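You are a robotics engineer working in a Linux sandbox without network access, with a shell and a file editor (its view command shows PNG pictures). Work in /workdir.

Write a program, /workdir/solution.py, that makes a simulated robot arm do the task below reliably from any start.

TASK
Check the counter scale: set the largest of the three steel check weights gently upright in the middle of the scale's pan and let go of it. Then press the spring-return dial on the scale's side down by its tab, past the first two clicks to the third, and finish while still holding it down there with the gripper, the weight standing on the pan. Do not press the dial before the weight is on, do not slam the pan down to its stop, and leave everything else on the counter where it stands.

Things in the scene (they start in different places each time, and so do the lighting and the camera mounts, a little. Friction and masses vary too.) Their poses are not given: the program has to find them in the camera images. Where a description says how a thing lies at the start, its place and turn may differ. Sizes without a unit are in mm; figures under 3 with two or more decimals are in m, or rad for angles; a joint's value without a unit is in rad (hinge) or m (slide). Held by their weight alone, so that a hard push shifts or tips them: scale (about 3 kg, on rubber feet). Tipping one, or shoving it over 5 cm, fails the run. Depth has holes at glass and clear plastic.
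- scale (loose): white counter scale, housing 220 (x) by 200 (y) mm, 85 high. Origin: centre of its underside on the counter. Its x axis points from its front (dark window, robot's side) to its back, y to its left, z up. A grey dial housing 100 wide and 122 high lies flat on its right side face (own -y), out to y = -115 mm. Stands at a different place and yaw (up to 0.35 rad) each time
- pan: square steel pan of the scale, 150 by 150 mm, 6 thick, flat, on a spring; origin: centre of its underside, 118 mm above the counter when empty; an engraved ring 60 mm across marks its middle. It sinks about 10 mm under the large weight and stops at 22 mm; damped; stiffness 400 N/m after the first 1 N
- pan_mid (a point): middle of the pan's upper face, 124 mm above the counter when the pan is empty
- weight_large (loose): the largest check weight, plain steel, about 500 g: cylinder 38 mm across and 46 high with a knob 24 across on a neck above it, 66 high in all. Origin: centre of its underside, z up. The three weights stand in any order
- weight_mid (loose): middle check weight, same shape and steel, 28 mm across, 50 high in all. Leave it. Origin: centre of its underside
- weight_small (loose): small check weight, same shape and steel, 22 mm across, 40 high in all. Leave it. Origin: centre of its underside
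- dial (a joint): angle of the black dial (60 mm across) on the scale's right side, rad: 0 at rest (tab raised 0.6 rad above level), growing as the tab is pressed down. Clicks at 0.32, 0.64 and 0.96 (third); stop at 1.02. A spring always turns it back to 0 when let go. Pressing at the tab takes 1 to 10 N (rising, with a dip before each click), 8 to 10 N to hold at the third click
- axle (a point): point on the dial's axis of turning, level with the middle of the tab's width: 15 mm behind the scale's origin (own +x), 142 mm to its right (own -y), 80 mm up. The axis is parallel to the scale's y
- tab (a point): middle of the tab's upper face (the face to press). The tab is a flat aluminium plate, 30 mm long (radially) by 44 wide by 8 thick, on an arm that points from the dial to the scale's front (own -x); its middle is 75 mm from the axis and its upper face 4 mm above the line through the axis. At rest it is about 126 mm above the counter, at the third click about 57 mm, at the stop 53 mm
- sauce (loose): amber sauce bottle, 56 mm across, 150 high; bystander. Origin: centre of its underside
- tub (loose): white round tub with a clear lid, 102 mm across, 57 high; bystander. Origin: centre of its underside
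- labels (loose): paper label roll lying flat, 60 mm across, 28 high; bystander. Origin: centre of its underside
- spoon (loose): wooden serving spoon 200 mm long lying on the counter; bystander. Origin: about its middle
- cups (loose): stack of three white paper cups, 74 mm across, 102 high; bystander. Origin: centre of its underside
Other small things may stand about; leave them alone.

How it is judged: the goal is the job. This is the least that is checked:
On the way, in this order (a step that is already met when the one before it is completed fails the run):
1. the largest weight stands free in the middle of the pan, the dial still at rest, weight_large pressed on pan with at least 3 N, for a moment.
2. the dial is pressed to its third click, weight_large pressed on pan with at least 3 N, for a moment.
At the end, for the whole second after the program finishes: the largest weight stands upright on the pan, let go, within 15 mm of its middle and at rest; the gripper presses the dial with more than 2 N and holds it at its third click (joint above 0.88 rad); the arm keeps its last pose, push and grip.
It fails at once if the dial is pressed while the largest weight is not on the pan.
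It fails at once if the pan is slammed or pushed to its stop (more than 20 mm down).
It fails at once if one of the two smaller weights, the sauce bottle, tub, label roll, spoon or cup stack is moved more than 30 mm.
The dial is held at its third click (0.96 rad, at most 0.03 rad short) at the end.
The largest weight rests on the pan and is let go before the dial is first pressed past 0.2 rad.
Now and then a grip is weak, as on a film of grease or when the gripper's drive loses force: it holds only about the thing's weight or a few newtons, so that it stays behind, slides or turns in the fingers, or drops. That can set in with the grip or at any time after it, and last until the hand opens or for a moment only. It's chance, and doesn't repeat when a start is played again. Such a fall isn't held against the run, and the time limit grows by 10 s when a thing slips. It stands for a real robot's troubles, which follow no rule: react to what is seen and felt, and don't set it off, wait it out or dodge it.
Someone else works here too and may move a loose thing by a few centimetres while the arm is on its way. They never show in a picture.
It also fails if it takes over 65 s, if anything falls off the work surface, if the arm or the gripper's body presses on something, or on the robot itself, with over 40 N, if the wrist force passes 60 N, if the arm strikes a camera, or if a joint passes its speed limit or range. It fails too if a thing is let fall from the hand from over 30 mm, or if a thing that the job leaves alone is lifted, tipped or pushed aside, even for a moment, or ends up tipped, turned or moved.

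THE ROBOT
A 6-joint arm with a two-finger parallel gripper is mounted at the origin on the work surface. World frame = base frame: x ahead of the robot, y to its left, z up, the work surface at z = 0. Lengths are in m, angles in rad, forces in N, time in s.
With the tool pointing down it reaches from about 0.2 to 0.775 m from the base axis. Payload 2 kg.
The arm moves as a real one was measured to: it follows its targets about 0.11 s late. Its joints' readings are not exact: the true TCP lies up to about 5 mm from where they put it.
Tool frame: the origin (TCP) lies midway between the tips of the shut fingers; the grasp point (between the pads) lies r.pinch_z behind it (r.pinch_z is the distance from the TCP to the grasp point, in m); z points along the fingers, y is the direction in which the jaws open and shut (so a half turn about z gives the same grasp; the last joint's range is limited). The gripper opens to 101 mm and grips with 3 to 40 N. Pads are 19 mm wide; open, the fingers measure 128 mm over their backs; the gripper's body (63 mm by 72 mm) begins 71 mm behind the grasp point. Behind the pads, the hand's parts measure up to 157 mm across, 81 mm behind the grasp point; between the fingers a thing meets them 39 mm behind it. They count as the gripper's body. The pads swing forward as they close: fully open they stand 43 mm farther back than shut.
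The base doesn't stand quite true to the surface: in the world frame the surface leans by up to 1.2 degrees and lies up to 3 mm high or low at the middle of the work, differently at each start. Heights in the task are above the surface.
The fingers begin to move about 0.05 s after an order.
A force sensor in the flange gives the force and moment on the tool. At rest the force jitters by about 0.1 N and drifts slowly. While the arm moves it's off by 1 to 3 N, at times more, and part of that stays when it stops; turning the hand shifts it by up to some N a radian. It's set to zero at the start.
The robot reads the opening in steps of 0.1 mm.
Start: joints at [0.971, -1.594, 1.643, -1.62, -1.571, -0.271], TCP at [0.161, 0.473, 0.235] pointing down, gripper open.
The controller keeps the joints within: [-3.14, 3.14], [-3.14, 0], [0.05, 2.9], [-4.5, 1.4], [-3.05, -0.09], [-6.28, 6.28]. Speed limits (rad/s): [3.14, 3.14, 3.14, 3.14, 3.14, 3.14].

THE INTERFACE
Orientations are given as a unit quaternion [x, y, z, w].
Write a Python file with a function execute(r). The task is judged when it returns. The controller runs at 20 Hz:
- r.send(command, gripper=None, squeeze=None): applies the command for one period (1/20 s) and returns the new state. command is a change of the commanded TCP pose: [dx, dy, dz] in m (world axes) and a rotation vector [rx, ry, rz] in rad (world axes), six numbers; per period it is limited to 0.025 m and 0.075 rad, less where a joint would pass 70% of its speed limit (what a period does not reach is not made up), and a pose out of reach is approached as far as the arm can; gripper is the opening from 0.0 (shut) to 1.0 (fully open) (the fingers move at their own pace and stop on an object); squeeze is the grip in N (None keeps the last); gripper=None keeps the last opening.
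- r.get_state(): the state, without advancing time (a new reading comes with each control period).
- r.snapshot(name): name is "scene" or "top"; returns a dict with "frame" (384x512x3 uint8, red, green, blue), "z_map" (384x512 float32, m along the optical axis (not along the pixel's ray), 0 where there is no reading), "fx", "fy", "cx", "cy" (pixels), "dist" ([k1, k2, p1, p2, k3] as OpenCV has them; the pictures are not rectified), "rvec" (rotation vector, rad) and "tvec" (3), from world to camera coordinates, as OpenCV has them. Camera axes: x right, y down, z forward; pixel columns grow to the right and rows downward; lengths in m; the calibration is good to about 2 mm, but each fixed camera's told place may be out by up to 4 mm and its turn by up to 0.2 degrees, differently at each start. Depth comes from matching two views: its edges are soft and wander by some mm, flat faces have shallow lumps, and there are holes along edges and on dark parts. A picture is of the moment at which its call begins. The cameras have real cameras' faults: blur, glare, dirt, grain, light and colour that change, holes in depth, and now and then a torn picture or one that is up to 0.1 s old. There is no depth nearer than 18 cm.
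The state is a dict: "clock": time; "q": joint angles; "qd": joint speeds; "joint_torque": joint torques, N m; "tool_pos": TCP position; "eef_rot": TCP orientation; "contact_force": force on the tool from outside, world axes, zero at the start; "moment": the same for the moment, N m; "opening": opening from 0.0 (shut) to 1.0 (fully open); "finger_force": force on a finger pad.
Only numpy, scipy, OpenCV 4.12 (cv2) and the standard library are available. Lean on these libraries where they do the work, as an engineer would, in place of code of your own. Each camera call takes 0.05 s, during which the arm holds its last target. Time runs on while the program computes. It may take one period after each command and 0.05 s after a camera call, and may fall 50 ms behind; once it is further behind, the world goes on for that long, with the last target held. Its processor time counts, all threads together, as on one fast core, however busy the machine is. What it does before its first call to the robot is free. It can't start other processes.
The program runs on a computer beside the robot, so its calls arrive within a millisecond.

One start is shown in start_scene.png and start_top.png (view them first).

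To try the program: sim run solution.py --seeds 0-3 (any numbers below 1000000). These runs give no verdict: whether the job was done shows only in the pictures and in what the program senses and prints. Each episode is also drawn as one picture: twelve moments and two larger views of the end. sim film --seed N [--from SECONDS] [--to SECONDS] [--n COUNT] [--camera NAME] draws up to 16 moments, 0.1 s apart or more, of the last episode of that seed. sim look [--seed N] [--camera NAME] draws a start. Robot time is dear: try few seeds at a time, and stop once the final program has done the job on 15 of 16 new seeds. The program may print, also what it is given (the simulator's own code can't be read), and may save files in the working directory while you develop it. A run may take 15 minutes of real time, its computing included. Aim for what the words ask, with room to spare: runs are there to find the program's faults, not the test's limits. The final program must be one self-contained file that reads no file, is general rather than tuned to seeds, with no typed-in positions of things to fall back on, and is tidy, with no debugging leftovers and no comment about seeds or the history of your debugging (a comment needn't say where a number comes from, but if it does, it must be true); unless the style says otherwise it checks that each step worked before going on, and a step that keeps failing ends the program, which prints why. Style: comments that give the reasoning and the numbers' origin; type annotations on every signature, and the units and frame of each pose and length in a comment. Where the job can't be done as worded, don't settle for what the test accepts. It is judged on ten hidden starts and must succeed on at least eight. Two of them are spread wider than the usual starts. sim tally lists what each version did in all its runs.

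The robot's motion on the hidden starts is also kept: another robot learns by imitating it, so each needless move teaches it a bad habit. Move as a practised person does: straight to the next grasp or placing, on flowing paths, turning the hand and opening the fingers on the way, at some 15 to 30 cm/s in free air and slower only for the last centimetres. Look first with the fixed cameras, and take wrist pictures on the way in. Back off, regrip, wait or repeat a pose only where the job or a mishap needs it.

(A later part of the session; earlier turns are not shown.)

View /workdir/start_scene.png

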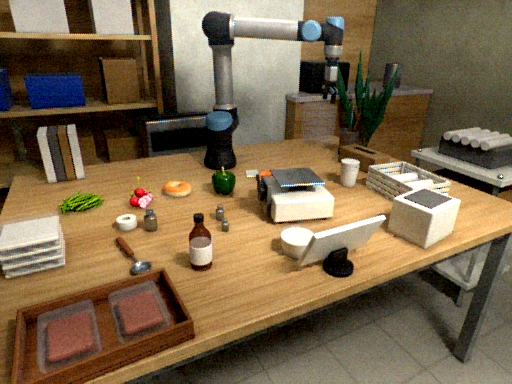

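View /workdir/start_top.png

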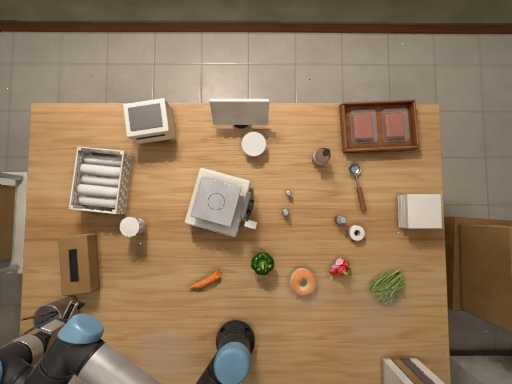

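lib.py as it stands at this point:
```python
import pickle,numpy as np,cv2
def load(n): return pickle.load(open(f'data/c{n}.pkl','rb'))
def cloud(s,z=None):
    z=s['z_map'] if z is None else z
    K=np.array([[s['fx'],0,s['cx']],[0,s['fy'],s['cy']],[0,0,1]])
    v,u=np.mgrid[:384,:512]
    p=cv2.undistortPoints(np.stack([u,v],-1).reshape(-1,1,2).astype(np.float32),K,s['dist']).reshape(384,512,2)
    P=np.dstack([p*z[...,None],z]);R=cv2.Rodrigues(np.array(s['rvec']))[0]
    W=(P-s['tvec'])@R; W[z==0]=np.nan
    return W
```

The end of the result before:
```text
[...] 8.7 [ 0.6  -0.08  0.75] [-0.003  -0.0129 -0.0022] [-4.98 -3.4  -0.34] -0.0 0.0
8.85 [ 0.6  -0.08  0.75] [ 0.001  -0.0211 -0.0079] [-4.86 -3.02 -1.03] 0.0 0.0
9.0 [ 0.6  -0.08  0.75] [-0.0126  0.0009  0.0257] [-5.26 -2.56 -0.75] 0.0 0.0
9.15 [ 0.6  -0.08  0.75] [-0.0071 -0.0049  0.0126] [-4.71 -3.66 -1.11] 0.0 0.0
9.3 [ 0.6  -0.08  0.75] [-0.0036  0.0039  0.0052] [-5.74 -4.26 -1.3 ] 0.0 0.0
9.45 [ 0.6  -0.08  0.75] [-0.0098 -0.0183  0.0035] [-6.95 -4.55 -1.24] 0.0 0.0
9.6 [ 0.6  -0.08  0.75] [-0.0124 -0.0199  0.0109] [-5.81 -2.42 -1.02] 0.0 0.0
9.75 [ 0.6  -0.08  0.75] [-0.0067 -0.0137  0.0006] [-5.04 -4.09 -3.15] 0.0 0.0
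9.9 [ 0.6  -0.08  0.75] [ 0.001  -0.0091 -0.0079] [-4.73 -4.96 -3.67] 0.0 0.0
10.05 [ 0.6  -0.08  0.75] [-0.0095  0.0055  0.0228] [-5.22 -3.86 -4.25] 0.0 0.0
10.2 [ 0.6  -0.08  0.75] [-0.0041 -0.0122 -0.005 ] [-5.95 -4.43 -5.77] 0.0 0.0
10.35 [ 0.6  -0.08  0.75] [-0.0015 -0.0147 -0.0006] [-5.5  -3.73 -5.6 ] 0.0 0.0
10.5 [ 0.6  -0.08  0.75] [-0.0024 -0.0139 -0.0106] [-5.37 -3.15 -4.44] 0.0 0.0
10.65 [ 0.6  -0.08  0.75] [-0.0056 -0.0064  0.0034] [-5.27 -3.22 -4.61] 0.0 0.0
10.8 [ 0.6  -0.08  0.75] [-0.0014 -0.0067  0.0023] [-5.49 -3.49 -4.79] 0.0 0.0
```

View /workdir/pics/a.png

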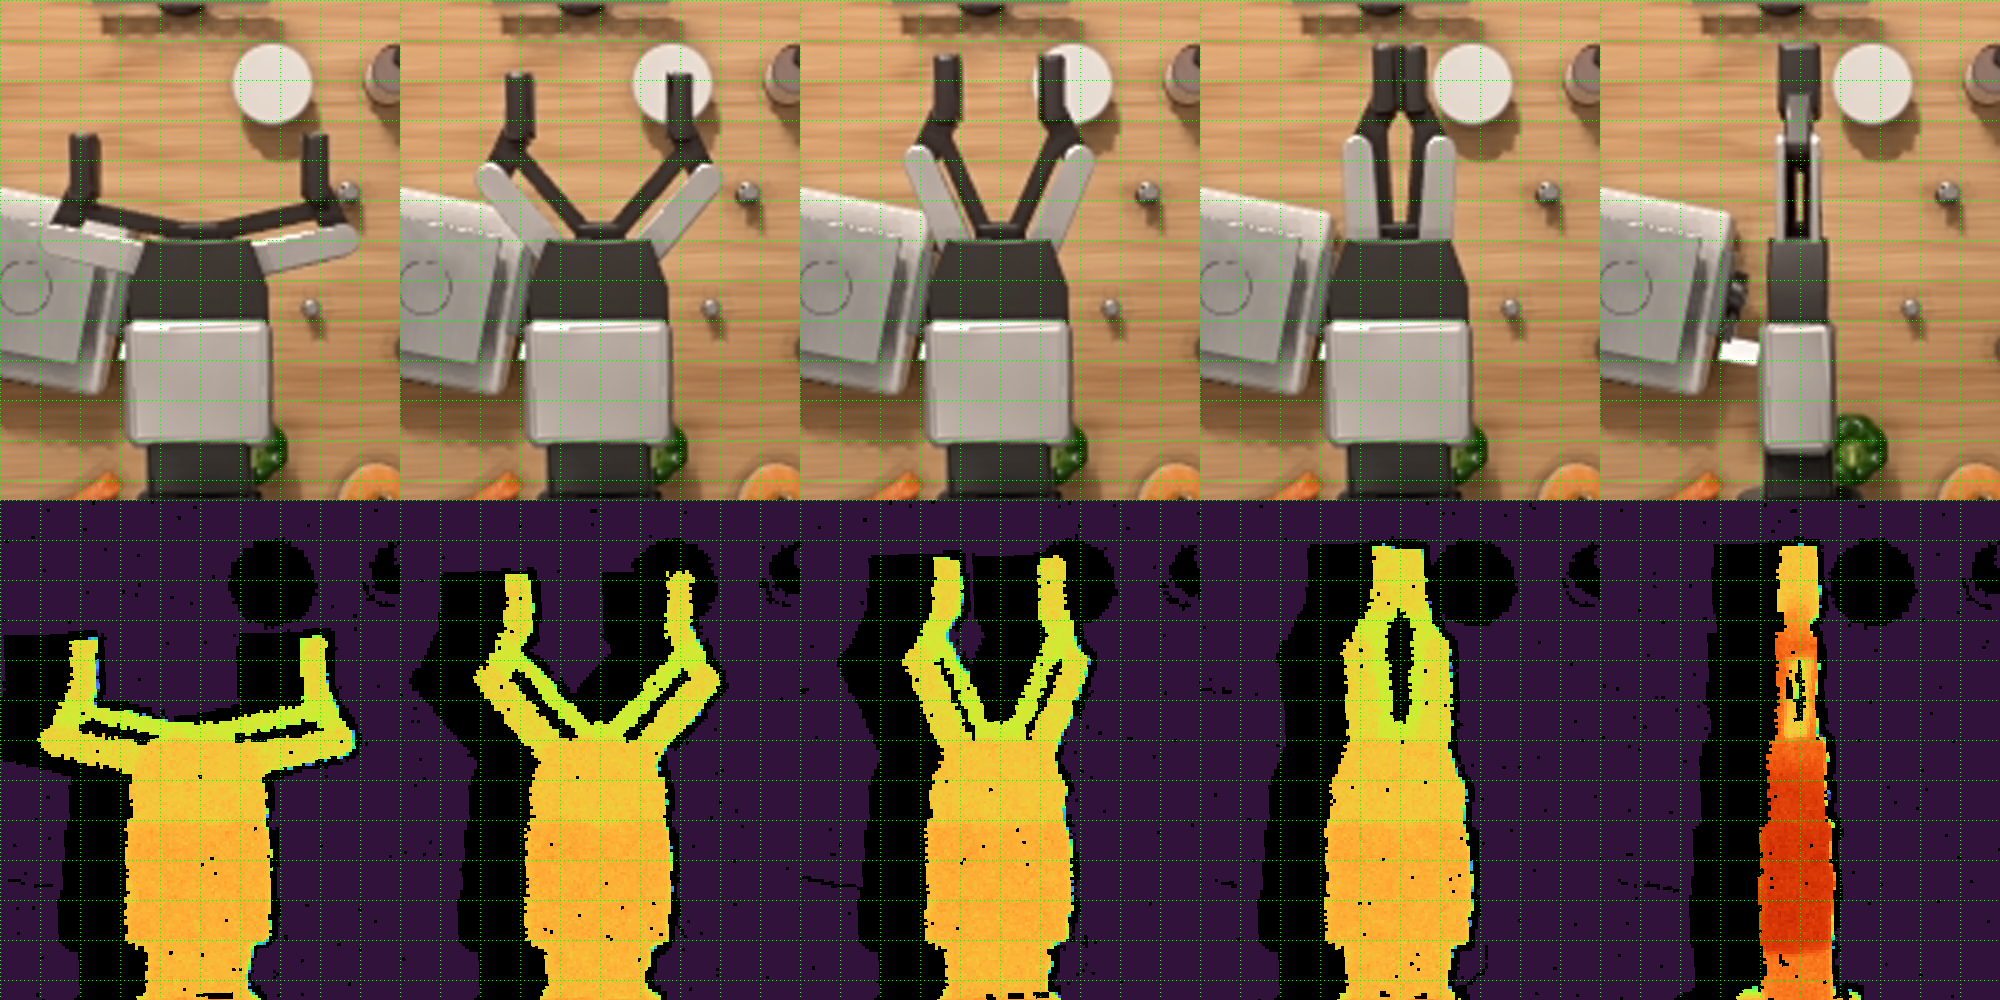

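```bash
cd /workdir; cat > p1.py <<'E'
from __future__ import annotations

from collections import deque
from dataclasses import dataclass
from typing import Any, Callable, Iterable

import cv2
import numpy as np
from numpy.lib.stride_tricks import sliding_window_view
from scipy import ndimage
from scipy.spatial.transform import Rotation

Array = np.ndarray

# ---- The things, from the task's description (m) ----
WEIGHT_RADIUS = 0.019
WEIGHT_BODY = 0.046
WEIGHT_TOP = 0.066
KNOB_RADIUS = 0.012
PAN_TOP = 0.124
PAN_HALF = 0.075
# Boxes of the scale in its own frame: middle x, y, half sizes x, y, and top z.
SCALE_BOXES = np.array([
    [0.0, 0.0, 0.110, 0.100, 0.085],
    [0.0, 0.0, PAN_HALF, PAN_HALF, PAN_TOP],
    [0.015, -0.1075, 0.050, 0.0075, 0.122],
])
REACH = (0.2, 0.775)
CELL = 0.004
MAP_ORIGIN = np.array([0.0, -0.8])
MAP_SHAPE = (250, 400)


class Failure(Exception):
    """A step that could not be made to work."""


def rot2(angle: float) -> Array:
    c, s = np.cos(angle), np.sin(angle)
    return np.array([[c, -s], [s, c]])


def merge_depth(shots: list[dict]) -> Array:
    stack = np.stack([s["z_map"] for s in shots])
    count = (stack > 0).sum(0)
    return np.where(count > 0, stack.sum(0) / np.maximum(count, 1), np.nan).astype(np.float32)


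def fit_plane(points: Array) -> Array:
    p = points[::3, ::3].reshape(-1, 3)
    p = p[(p[:, 0] > 0.15) & (p[:, 0] < 0.85) & (np.abs(p[:, 1]) < 0.55)]
    a = np.c_[p[:, :2], np.ones(len(p))]
    plane = np.zeros(3)
    for band in (0.03, 0.015, 0.008, 0.006, 0.006):
        near = np.abs(p[:, 2] - a @ plane) < band
        plane = np.linalg.lstsq(a[near], p[near, 2], rcond=None)[0]
    return plane


def plane_frame(plane: Array) -> tuple[Rotation, Array]:
    return Rotation.from_rotvec([plane[1], -plane[0], 0.0]), np.array([0.0, 0.0, plane[2]])


class Camera:
    def __init__(self, name: str, shots: list[dict]) -> None:
        s = shots[0]
        self.name = name
        self.matrix = np.array([[s["fx"], 0, s["cx"]], [0, s["fy"], s["cy"]], [0, 0, 1.0]])
        self.dist = np.asarray(s["dist"], float)
        rows, cols = s["z_map"].shape
        pixels = np.mgrid[:rows, :cols][::-1].reshape(2, -1).T.astype(np.float32)
        flat = cv2.undistortPoints(pixels[:, None], self.matrix, self.dist).reshape(rows, cols, 2)
        rays = np.dstack([flat, np.ones((rows, cols), np.float32)])
        to_world = Rotation.from_rotvec(np.array(s["rvec"])).inv()
        origin = -to_world.apply(np.array(s["tvec"]))
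        self.depth = merge_depth(shots)
        self.plane = fit_plane(origin + rays * self.depth[..., None] @ to_world.as_matrix().T)
        tilt, base = plane_frame(self.plane)
        self.axes = (tilt.inv() * to_world).as_matrix()
        self.origin = tilt.inv().apply(origin - base)
        self.rays = (rays @ self.axes.T).astype(np.float32)

    def points(self, window: tuple[slice, slice] = np.s_[:, :]) -> Array:
        return self.origin + self.rays[window] * self.depth[window][..., None]

    def project(self, points: Array) -> Array:
        local = (np.atleast_2d(points) - self.origin) @ self.axes
        return cv2.projectPoints(local, np.zeros(3), np.zeros(3), self.matrix, self.dist)[0][:, 0]

    def window(self, xy: Array, half: float, top: float) -> tuple[slice, slice]:
        corners = np.array([[xy[0] + a, xy[1] + b, z] for a in (-half, half) for b in (-half, half) for z in (0, top)])
        uv = self.project(corners)
        size = self.depth.shape[::-1]
        low, high = np.clip(uv.min(0), 0, size).astype(int), np.clip(uv.max(0) + 2, 0, size).astype(int)
        return np.s_[low[1]:high[1], low[0]:high[0]]


def height_map(camera: Camera) -> Array:
    p = camera.points().reshape(-1, 3)
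    p = p[p[:, 2] < 0.3]
    cells = np.round((p[:, :2] - MAP_ORIGIN) / CELL).astype(int)
    inside = ((cells >= 0) & (cells < MAP_SHAPE)).all(1)
    heights = np.full(MAP_SHAPE, -1.0, np.float32)
    np.maximum.at(heights, tuple(cells[inside].T), p[inside, 2].astype(np.float32))
    nearest = ndimage.distance_transform_edt(heights == -1, return_distances=False, return_indices=True)
    return np.maximum(heights[tuple(nearest)], 0)


def scale_distance(local: Array) -> Array:
    gap = np.abs(local[:, None, :2] - SCALE_BOXES[:, :2]) - SCALE_BOXES[:, 2:4]
    gap = np.dstack([gap, local[:, None, 2] - SCALE_BOXES[:, 4]])
    return (np.linalg.norm(np.maximum(gap, 0), axis=2) + np.minimum(gap.max(2), 0)).min(1)


def search_scale(heights: Array) -> Array:
    grid = np.mgrid[-35:36, -35:36].reshape(2, -1).T * CELL
    best = (np.inf, np.zeros(3))
    for yaw in np.arange(-0.7, 0.71, 0.1):
        inside = (np.abs((grid @ rot2(yaw))[:, None] - SCALE_BOXES[:, :2]) < SCALE_BOXES[:, 2:4]).all(2)
        model = (inside * SCALE_BOXES[:, 4]).max(1).reshape(71, 71).astype(np.float32)
        cost, _, cell, _ = cv2.minMaxLoc(cv2.matchTemplate(heights, model, cv2.TM_SQDIFF))
        if cost < best[0]:
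            best = (cost, np.r_[MAP_ORIGIN + (np.array(cell[::-1]) + 35) * CELL, yaw])
    return best[1]


def fit_scale(camera: Camera, pose: Array, limit: int = 1500) -> tuple[Array, float]:
    p = camera.points(camera.window(pose[:2], 0.2, 0.13)).reshape(-1, 3)
    p = p[(p[:, 2] > 0.025) & (p[:, 2] < 0.135) & (np.linalg.norm(p[:, :2] - pose[:2], axis=1) < 0.2)]
    count = len(p)
    p = p[::count // limit + 1]

    def residual(q: Array) -> Array:
        return scale_distance(np.c_[(p[:, :2] - q[:2]) @ rot2(q[2]), p[:, 2]])

    pose = pose.copy()
    for band in (0.05, 0.04, 0.03, 0.02, 0.015, 0.012, 0.012, 0.012):
        e = residual(pose)
        jac = np.stack([(residual(pose + step) - e) / 1e-4 for step in 1e-4 * np.eye(3)], 1)
        w = np.maximum(1 - (e / band) ** 2, 0) ** 2
        pose -= np.linalg.solve(jac.T * w @ jac + 1e-3 * np.eye(3), jac.T * w @ e)
    return pose, float((np.abs(e) < 0.006).mean() * count)


def match_weight(camera: Camera, xy: Array, search: float, base: float = 0.0) -> tuple[Array, float, float]:
    rows, cols = camera.window(xy, WEIGHT_RADIUS + 0.008, WEIGHT_TOP)
    rays = camera.rays[rows, cols]
    levels = np.arange(0.001, WEIGHT_TOP + 1e-6, 0.0025)
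    at = camera.origin[:2] - xy + rays[..., None, :2] * ((levels - camera.origin[2]) / rays[..., 2:])[..., None]
    radius = np.where(levels <= WEIGHT_BODY + 1e-6, WEIGHT_RADIUS, KNOB_RADIUS)
    hit = np.linalg.norm(at, axis=3) < radius
    model = cv2.GaussianBlur((hit * levels).max(2).astype(np.float32), (0, 0), 1.0)
    distance = np.linalg.norm(camera.origin[:2] - xy), camera.origin[2]
    n = int(search * camera.matrix[0, 0] / np.hypot(*distance)) + 1
    p = camera.points(np.s_[rows.start - n:rows.stop + n, cols.start - n:cols.stop + n])
    seen = (np.linalg.norm(p[..., :2] - xy, axis=2) < search + 0.04) & (p[..., 2] < 0.085) | (p[..., 2] < 0.01)
    h = sliding_window_view(np.where(seen, p[..., 2], np.nan).astype(np.float32), model.shape)
    miss = np.fmin(np.abs(h - model), 0.03) ** 2
    known = ~np.isnan(h)
    empty = np.minimum(model, 0.03) ** 2
    gain = (known * (empty - miss)).sum((2, 3)) / empty.sum()
    i, j = np.unravel_index(gain.argmax(), gain.shape)
    shift = np.array([j, i], float) - n
    if 0 < i < 2 * n and 0 < j < 2 * n:
        for k, (a, b, c) in enumerate((gain[i, j - 1:j + 2], gain[i - 1:i + 2, j])):
            shift[k] += 0.5 * (a - c) / min(a - 2 * b + c, -1e-9)
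    middle = np.r_[xy, WEIGHT_TOP / 2]
    uv = camera.project(middle) + shift
    ray = camera.axes @ np.r_[cv2.undistortPoints(uv[None], camera.matrix, camera.dist)[0, 0], 1.0]
    found = camera.origin + ray * (middle[2] - camera.origin[2]) / ray[2]
    return found[:2], float(gain[i, j]), float((known[n, n] * empty).sum() / empty.sum())
E
cat > t1.py <<'E'
from lib import load
from p1 import *
import time
np.set_printoptions(precision=1,suppress=True,linewidth=200)
ims=[]
for n in range(12):
    d=load(n);t=time.process_time()
    T=Camera('top',d['top']);S=Camera('scene',d['scene']);t1=time.process_time()
    H=height_map(T);p=search_scale(H);t2=time.process_time()
    a,ca=fit_scale(T,p,6000);a,ca=fit_scale(T,a,6000);t3=time.process_time();b,cb=fit_scale(S,a);t4=time.process_time()
    z=lambda c:c.plane@[.55,-.05,1]*1e3
    print(n,'plane',T.plane[:2]*1e3,S.plane[:2]*1e3,np.array([z(T),z(S)]),'scale',a*1e3,(a-p)*1e3,(b-a)*1e3,int(ca),int(cb),np.diff([t,t1,t2,t3,t4])*1e3)
    sm=cv2.GaussianBlur(H,(0,0),1.5);pk=np.argwhere((sm==ndimage.maximum_filter(sm,9))&(sm>.025)&(sm<.08))*CELL+MAP_ORIGIN
    pk=pk[(np.linalg.norm(pk,axis=1)<.85)&(pk[:,0]>.1)]
    res=sorted([match_weight(T,q,.008) for q in pk],key=lambda x:-x[1])
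    t=time.process_time();w=match_weight(S,res[0][0],.06);t=time.process_time()-t
    print('    ',len(pk),res[0][0]*1e3,[round(x[1],2) for x in res[:4]],'scene',(w[0]-res[0][0])*1e3,np.round(w[1:],2).tolist(),round(t*1e3))
    g=np.mgrid[150:-150:-.6,150:-150:-.6].reshape(2,-1).T*1e-3
    uv=T.project(np.c_[g@rot2(a[2]).T+a[:2],np.full(len(g),.124)]).reshape(500,500,2).astype(np.float32)
    im=cv2.remap(d['top'][0]['frame'][...,::-1].copy(),uv,None,cv2.INTER_CUBIC)
    cv2.circle(im,(250,250),56,(0,255,0));cv2.rectangle(im,(125,125),(375,375),(0,0,255));cv2.rectangle(im,(450,304),(499,345),(0,0,255));ims.append(im)
cv2.imwrite('pics/a.png',np.vstack([np.hstack(ims[i:i+4]) for i in(0,4,8)]))
E
OMP_NUM_THREADS=1 python3 t1.py
```

View /workdir/pics/a.png

```text
0 plane [-0.8 12. ] [-4.7 13.7] [5.9 7.4] scale [ 596.8  191.4 -343.5] [ 0.8  3.4 56.5] [-9.  -0.7  4.2] 3247 2546 [126.7  94.  132.5  24.3]
     21 [579.1 -89.6] [0.93, 0.28, 0.2, 0.17] scene [-5.1  0.2] [0.88, 0.97] 30
1 plane [-18.2   2.9] [-16.1   1.9] [-4.7 -1.5] scale [655.3 108.2 310.3] [-0.7  0.2 10.3] [ 0.4 -9.4 11.4] 3133 2631 [ 82.   75.6 129.6  26.8]
     24 [ 541.6 -194.4] [0.86, 0.38, 0.21, 0.19] scene [ 6.4 -8.1] [0.81, 0.94] 10
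2 plane [ 5.9 13.8] [ 3.9 18. ] [2.9 0.1] scale [ 515.5   25.2 -287.2] [-0.5  1.2 12.8] [-5.2  1.1  1.2] 3213 2476 [ 99.8  85.9 126.3  22.8]
     24 [ 643.2 -232. ] [0.94, 0.45, 0.11, 0.09] scene [-5.6  3.5] [0.32, 0.51] 15
3 plane [20.   3.5] [20.5  4.9] [-1.1 -4.2] scale [615.8  61.8  52. ] [ -0.2  -2.2 -48. ] [-3.9  1.3 12.2] 3131 2716 [ 80.4  79.6 124.4  26.4]
     22 [ 502.8 -316.9] [0.92, 0.32, 0.22, 0.18] scene [0.1 0.1] [0.95, 0.98] 11
4 plane [-0.8 17.6] [-2.2 16.6] [ 0.2 -0.2] scale [ 618.6  108.7 -147.1] [-1.4  0.7 52.9] [-2.6 -3.  -5.1] 3197 2710 [ 78.9  81.1 142.1  28.6]
     30 [ 540.3 -108.7] [0.94, 0.3, 0.2, 0.16] scene [ 2.6 -4.5] [0.89, 0.94] 9
5 plane [-13.   -4.1] [-12.9  -2. ] [1.3 8.3] scale [ 682.9   30.5 -294.5] [-1.1 -1.5  5.5] [-1.4  0.1  9.6] 3052 2858 [ 90.3  78.5 141.   32.1]
     25 [ 439.1 -282.3] [0.91, 0.43, 0.19, 0.16] scene [ 4.5 -2.2] [0.8, 0.92] 9
6 plane [-14.2  -0. ] [-13.6   3.2] [4.1 3.6] scale [476.4 170.  -91. ] [0.4 2.  9. ] [ 2.3 -2.2 -0.6] 3228 2091 [ 77.   97.3 143.9  30.5]
     25 [ 542.4 -150.4] [0.89, 0.25, 0.18, 0.16] scene [8.9 0.4] [0.89, 0.91] 12
7 plane [10.8 14.9] [ 7.3 16.9] [-0.5  1.7] scale [ 496.1  151.4 -186.1] [ 0.1 -0.6 13.9] [-1.5  4.3 -4.6] 3246 2168 [ 85.4  84.3 145.4  29.6]
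     25 [ 421.9 -310.3] [0.89, 0.34, 0.18, 0.14] scene [-1.8  5.8] [0.9, 0.98] 11
8 plane [-7.9 -1.4] [-6.1 -4.7] [-0.7 -5.7] scale [539.2 176.5 206.8] [-0.8  0.5  6.8] [ 0.6  2.  -5.8] 3259 2176 [ 76.9  76.9 132.8  29.8]
     24 [ 556.9 -201.3] [0.91, 0.39, 0.17, 0.11] scene [4.7 1.2] [0.76, 0.8] 9
9 plane [-13.   -7.7] [-13.4  -4.5] [-4.1 -0.9] scale [552.9 144.3 197.8] [ 0.9  0.3 -2.2] [-10.7   0.   -4.8] 3114 2378 [ 78.7  95.9 124.3  23.6]
     25 [ 585.2 -117.9] [0.89, 0.39, 0.19, 0.18] scene [-7.3 -1.6] [0.87, 0.99] 10
10 plane [-14.9  10.2] [-11.5   8.6] [1.4 2.8] scale [ 598.4  143.6 -248. ] [-1.6 -0.4 52. ] [ 0.6 -0.6 11.7] 3131 2580 [ 76.9  78.5 126.2  24.8]
     24 [ 588.  -198.1] [0.88, 0.34, 0.23, 0.15] scene [4.8 1.4] [0.88, 0.92] 11
11 plane [ 5.1 -7.3] [ 5.5 -6.8] [-3.6 -3.6] scale [ 481.4  260.3 -320.9] [  1.4   0.3 -20.9] [ 0.4 -4.7 -4.4] 3103 2039 [ 87.7  80.5 139.   29. ]
     28 [ 579.5 -362.1] [0.89, 0.32, 0.18, 0.14] scene [-0.1 -1.9] [0.88, 0.95] 16
```

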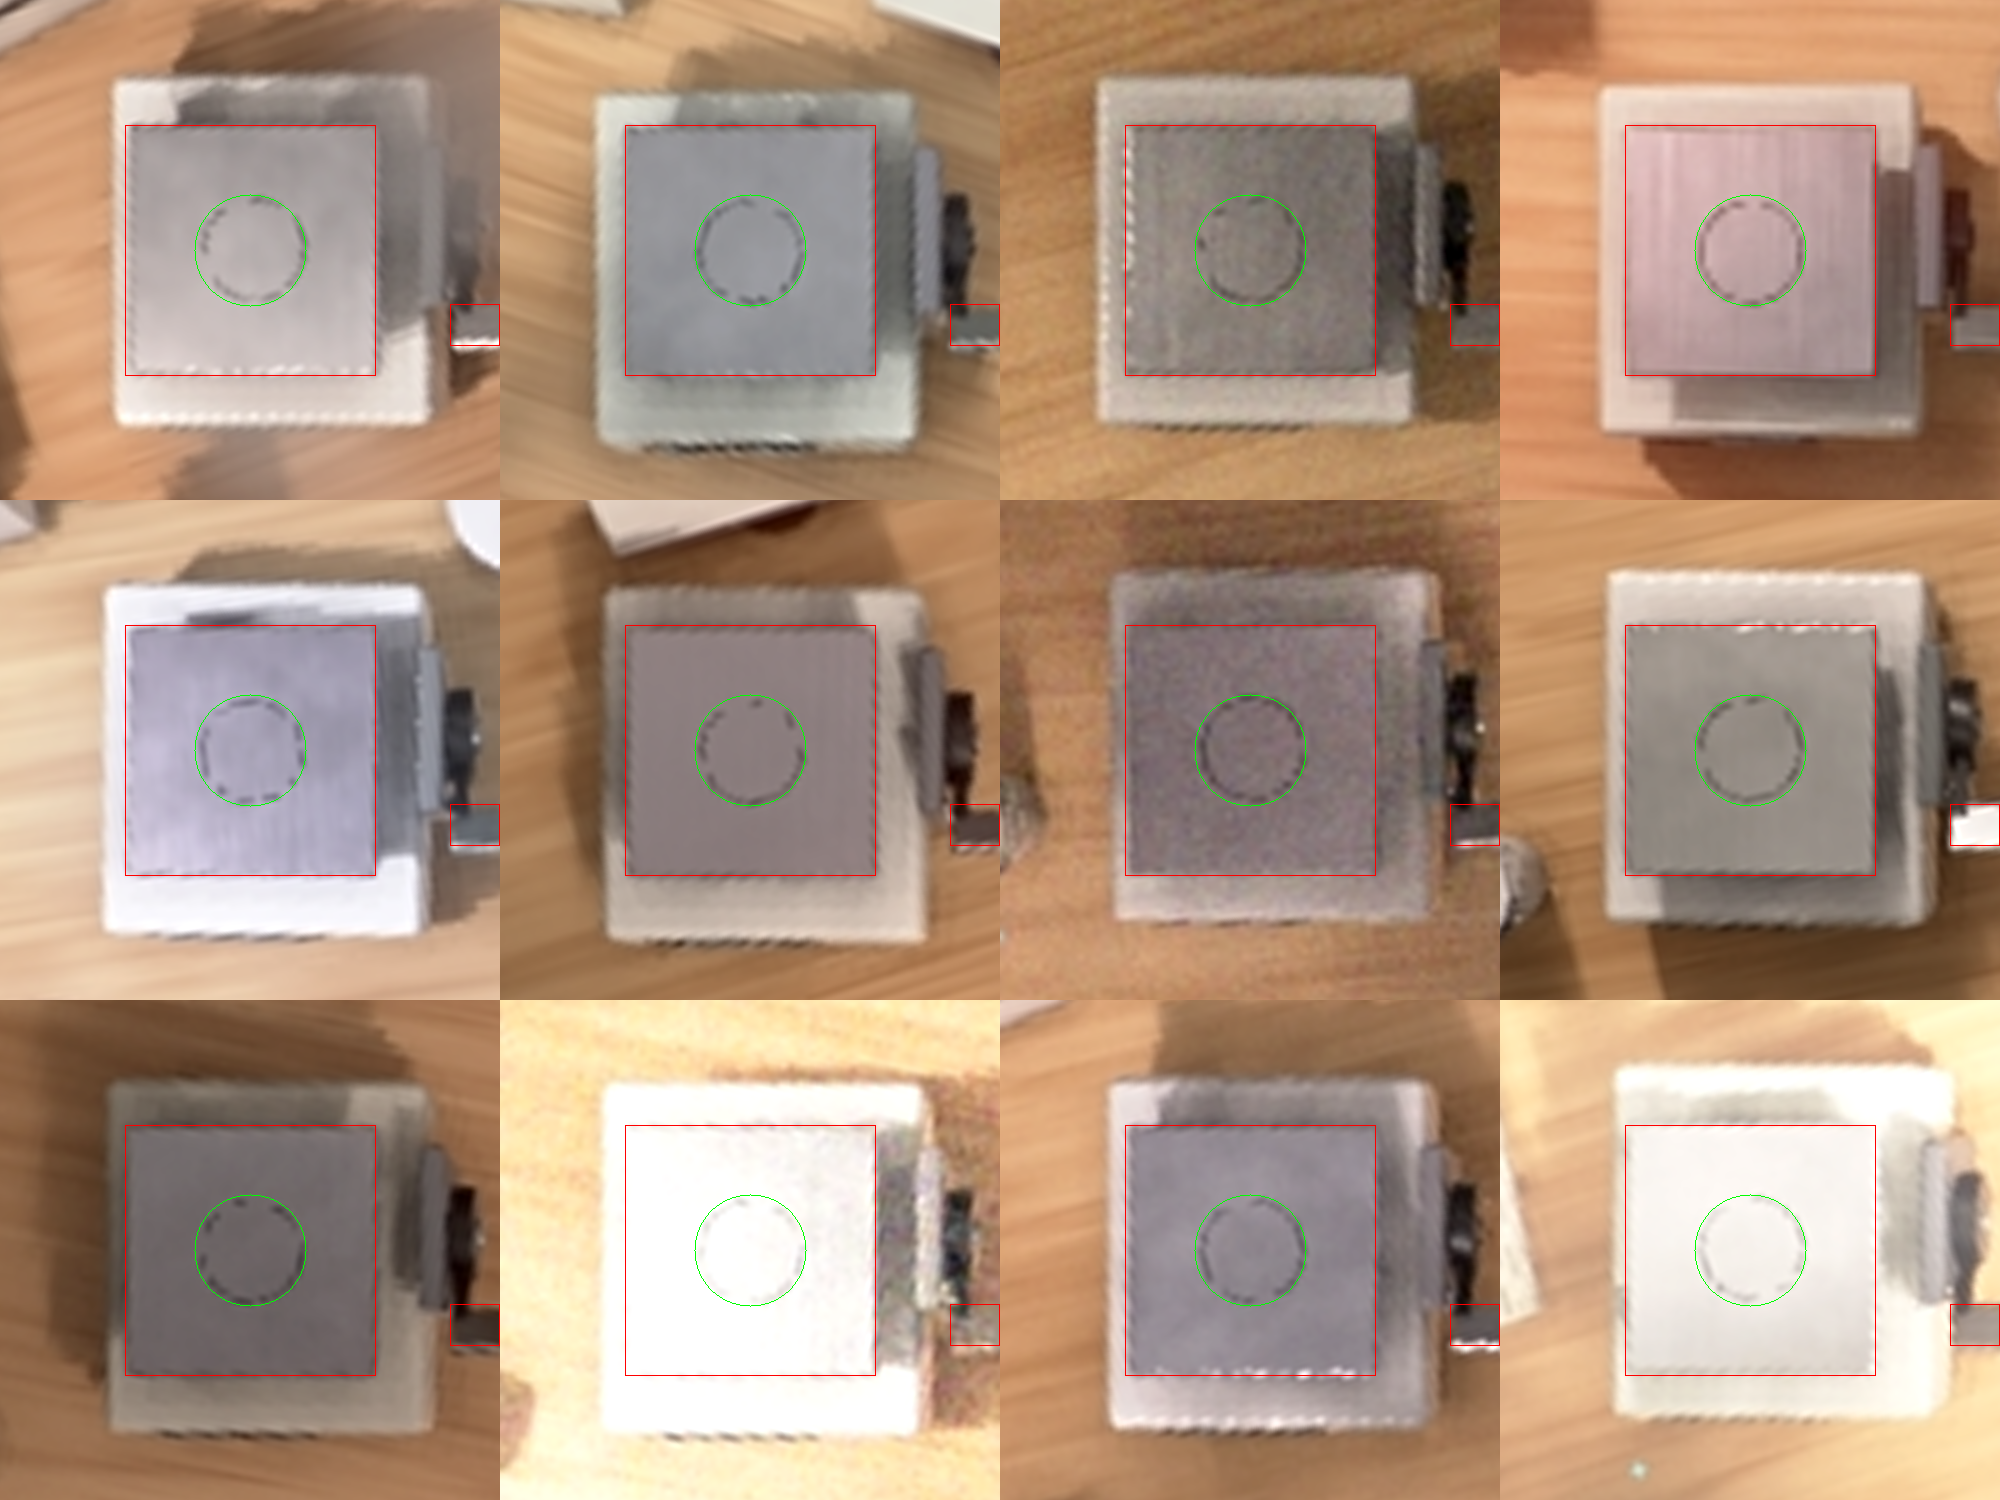

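```bash
cd /workdir; python3 - <<'E'
s=open('p1.py').read()
s=s.replace("def window(self, xy: Array, half: float, top: float)","def window(self, xy: Array, half: float, top: float, base: float = 0.0)").replace("for z in (0, top)","for z in (base, base + top)")
s=s.replace("WEIGHT_RADIUS + 0.008, WEIGHT_TOP)","WEIGHT_RADIUS + 0.008, WEIGHT_TOP, base)").replace("((levels - camera.origin[2])","((levels + base - camera.origin[2])")
s=s.replace("cols.stop + n])\n","cols.stop + n])\n    p[..., 2] = np.maximum(p[..., 2] - base, 0)\n").replace("np.r_[xy, WEIGHT_TOP / 2]","np.r_[xy, base + WEIGHT_TOP / 2]")
open('p1.py','w').write(s)
E
cat > p2.py <<'E'

DT=0.05
DOWN=Rotation.from_matrix([[0,1,0],[1,0,0],[0,0,-1]])
class Arm:
    def __init__(self,r,plane):
        self.r=r; self.tilt,self.base=plane_frame(plane); self.state=r.get_state()
        self.sent=(np.array(self.state['tool_pos']),Rotation.from_quat(self.state['eef_rot']))
        self.lead=np.r_[self.position,(self.tilt.inv()*self.sent[1]*DOWN.inv()).as_euler('ZXY')]
        self.w=np.hanning(9)[1:-1];self.w/=self.w.sum()
        self.trail=deque([self.lead]*7,maxlen=7);self.route=deque();self.grip=None
    @property
    def position(self): return self.tilt.inv().apply(self.state['tool_pos']-self.base)
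    @property
    def busy(self): return bool(self.route) or np.abs(self.trail[0]-self.lead).max()>1e-9
    def advance(self):
        t=DT
        while self.route and t>0:
            goal,v=self.route[0];d=goal-self.lead
            need=max(np.linalg.norm(d[:3])/v,np.linalg.norm(d[3:])/0.95)
            if need<=t: self.lead=goal;self.route.popleft()
            else: self.lead=self.lead+d*t/need
            t-=need
        self.trail.append(self.lead);return self.w@np.array(self.trail)
    def step(self,look=None):
        pose=self.advance()
        if look: pose=(pose+self.advance())/2
        p=self.base+self.tilt.apply(pose[:3]);R=self.tilt*Rotation.from_euler('ZXY',pose[3:])*DOWN
        self.state=self.r.send(np.r_[p-self.sent[0],(R*self.sent[1].inv()).as_rotvec()],self.grip,40)
        self.sent=(p,R)
        if look: return self.r.snapshot(look)
    def run(self,extra=0):
        while self.busy:self.step()
        for _ in range(extra):self.step()
    def add(self,p,yaw,v): self.route.append((np.r_[p,yaw,0,0],v))
def execute(r):
    tops=[r.snapshot('top') for _ in range(4)];scenes=[r.snapshot('scene') for _ in range(3)]
    T=Camera('top',tops);S=Camera('scene',scenes);H=height_map(T)
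    a,_=fit_scale(T,search_scale(H),3500);a,_=fit_scale(T,a,3500);b,_=fit_scale(S,a)
    sm=cv2.GaussianBlur(H,(0,0),1.5);pk=np.argwhere((sm==ndimage.maximum_filter(sm,9))&(sm>.025)&(sm<.08))*CELL+MAP_ORIGIN
    pk=pk[(np.linalg.norm(pk,axis=1)<.85)&(pk[:,0]>.1)]
    w=max([match_weight(T,q,.008) for q in pk],key=lambda x:x[1])[0]
    off=(b-a)[:2]/2;T.origin[:2]+=off;S.origin[:2]-=off;a[:2]+=off;w=w+off
    arm=Arm(r,(T.plane+S.plane)/2);print(a,w,off,arm.state['clock'])
    yaw=arm.lead[3];arm.grip=.66
    arm.add([*w,.19],yaw,.3);arm.add([*w,.06],yaw,.2);arm.add([*w,.01],yaw,.1)
    k=0
    while arm.busy:
        k+=1;cam=(T,S)[k//3%2] if k%3==0 else None
        s=arm.step(cam and cam.name)
        if cam:
            cam.depth=merge_depth([s]);f,g,kn=match_weight(cam,w,.06);print(round(arm.state['clock'],2),cam.name,((f-w)*1e3).round(1),round(g,2),round(kn,2))
    arm.grip=0;arm.run(10)
    arm.add([*w,.18],yaw,.25);arm.add([*a[:2],.18],yaw,.25);arm.add([*a[:2],.145],yaw,.1);arm.add([*a[:2],.124],yaw,.025)
    arm.run(4);arm.grip=.62;arm.run(8)
    y2=a[2]-np.pi/2
    def tab(th):
        al=.6-th;sg=np.sign(al);rc=.077+sg*.0095
        x=.015-rc*np.cos(al)+.004*np.sin(al)+sg*.0095
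        return np.r_[a[:2]+rot2(a[2])@[x,-.144],.08+rc*np.sin(al)+.004*np.cos(al)]
    arm.add([*a[:2],.2],yaw,.2);arm.add([*tab(0)[:2],.2],y2,.25)
    while len(arm.route)>1 or arm.position[2]<.195:arm.step()
    arm.grip=0;arm.add(tab(0)+[0,0,.015],y2,.15);arm.run()
    for cam in (T,S):
        cam.depth=merge_depth([r.snapshot(cam.name) for _ in range(2)]);f,g,kn=match_weight(cam,a[:2],.04,.114);print('pan',cam.name,((f-a[:2])*1e3).round(1),g,kn,(fit_scale(cam,a)[0]-a)*1e3)
    f0=arm.state['contact_force'][2]
    for th in np.arange(0,1.2,.02):arm.add(tab(th),y2,.03 if th<.8 else .015)
    while arm.busy and arm.state['contact_force'][2]-f0<17:arm.step()
    for _ in range(10): r.send(np.zeros(6))
    print('tab z',[round(tab(t)[2]*1e3,1) for t in(0,.32,.64,.96,1.02)])
    r.note=dict(plane=(T.plane+S.plane)/2,scale=a)
E
cat > wrap.py <<'E'

_inner=execute
def execute(r):
    import pickle,os
    class P:
        pinch_z=r.pinch_z; log=[]; shots=[]; note=None
        def get_state(s): return r.get_state()
        def send(s,c,gripper=None,squeeze=None):
            st=r.send(c,gripper,squeeze); s.log.append((np.array(c),gripper,st)); return st
        def snapshot(s,n):
            x=r.snapshot(n); s.shots.append((n,r.get_state(),x)); return x
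    p=P()
    try: _inner(p)
    finally:
        n=len(os.listdir('/workdir/logs')); print('log',n,'end',r.get_state()['clock'])
        pickle.dump((p.log,p.shots,p.note),open(f'/workdir/logs/{n}.pkl','wb'))
E
mkdir -p logs; cat p1.py p2.py wrap.py > dev.py; sim run dev.py --seeds 0,3 || sim run dev.py --seeds 0; python3 -c "import matplotlib"
```

```text
seed 0: ran (17.85 s, 0.15 s of it while the program computed)
  peaks (forces smoothed over 0.04 s; joint_speed as a share of its limit): {'wrist_N': 41.07, 'joint_speed': 0.29}
  printed:
    [ 0.59223802  0.19078379 -0.34079462] [ 0.57470148 -0.0902899 ] [-0.00452991 -0.00061966] 0.5
    0.65 scene [3.3 2.4] 0.85 0.9
    0.85 top [ 0.1 -0.6] 0.93 0.99
    1.05 scene [3.8 2.6] 0.85 0.9
    1.25 top [-0.4 -1.5] 0.89 0.98
    1.45 scene [6.5 0.6] 0.83 0.84
    1.65 top [ 0.4 -1.1] 0.84 0.95
    1.85 scene [5.6 2. ] 0.79 0.81
    2.05 top [-1.3 -1.1] 0.87 0.96
    2.25 scene [6.6 1.1] 0.84 0.87
    2.45 top [ 0.4 -0.3] 0.94 0.99
    2.65 scene [4.7 3.1] 0.79 0.82
    2.85 top [ 0.6 -1.5] 0.86 0.98
    3.05 scene [2.4 3.3] 0.84 0.86
    3.25 top [-55.5 -47.9] 0.07 0.0
    3.45 scene [3.2 1.9] 0.85 0.91
    3.65 top [-54.9 -39.1] 0.09 0.0
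    3.85 scene [10.4  0.7] 0.75 0.8
    4.05 top [ -4.2 -61.7] 0.05 0.0
    4.25 scene [18.9 -5.3] 0.55 0.85
    pan top [3.2 0.8] 0.9001147150993347 0.9999989867210388 [-2.81585191 -0.41630044  2.60558537]
    pan scene [ 7.7 -1.1] 0.8732672929763794 0.8617799282073975 [0.77393714 1.54737093 2.97865767]
    tab z [np.float64(132.1), np.float64(107.7), np.float64(81.3), np.float64(60.0), np.float64(56.1)]
    log 0 end 16.55
seed 3: stopped at 4.68 s: the force at the wrist passed 60 N (4.68 s, 0.18 s of it while the program computed)
  peaks (forces smoothed over 0.04 s; joint_speed as a share of its limit): {'wrist_N': 63.52, 'joint_speed': 0.36}; upsets: ['weight_large was moved 25 mm at 2.9 s']
  printed:
    [0.61391011 0.06278847 0.05226976] [ 0.50108505 -0.31582884] [-0.00199509  0.00102364] 0.5333
    0.68 scene [ 7.1 -2.8] 0.92 0.91
    0.88 top [1.3 1.2] 0.91 0.99
    1.08 scene [12.9 -4.4] 0.88 0.84
    1.28 top [-1.4 -1. ] 0.91 1.0
    1.48 scene [ 7.7 -2.7] 0.89 0.9
    1.68 top [-0.1 -1.5] 0.81 0.95
    1.88 scene [ 8.8 -3.6] 0.84 0.85
    2.08 top [0.2 0.6] 0.9 0.95
    2.28 scene [ 8.7 -3.5] 0.89 0.88
    2.48 top [ 0.2 -1.9] 0.87 0.99
    2.68 scene [10.  -4.3] 0.89 0.9
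    2.88 top [ 1.  -0.7] 0.91 0.98
    3.08 scene [-3.3 18.1] 0.89 0.97
    3.28 top [-9.1 18.9] 0.17 0.59
    3.48 scene [-3.5 17.2] 0.88 0.95
    3.68 top [-12.1  22.4] 0.86 0.93
    3.88 scene [-4.3 18.2] 0.9 0.97
    4.08 top [-12.4  20.7] 0.86 0.8
    4.28 scene [-4.1 17.8] 0.79 0.82
    4.48 top [-12.   21.6] 0.63 0.47
seed 0 drawn, picture: /workdir/pics/film_15_0.png
seed 3 drawn, picture: /workdir/pics/film_15_3.png
2 run
Traceback (most recent call last):
  File "<string>", line 1, in <module>
    import matplotlib
ModuleNotFoundError: No module named 'matplotlib'
```

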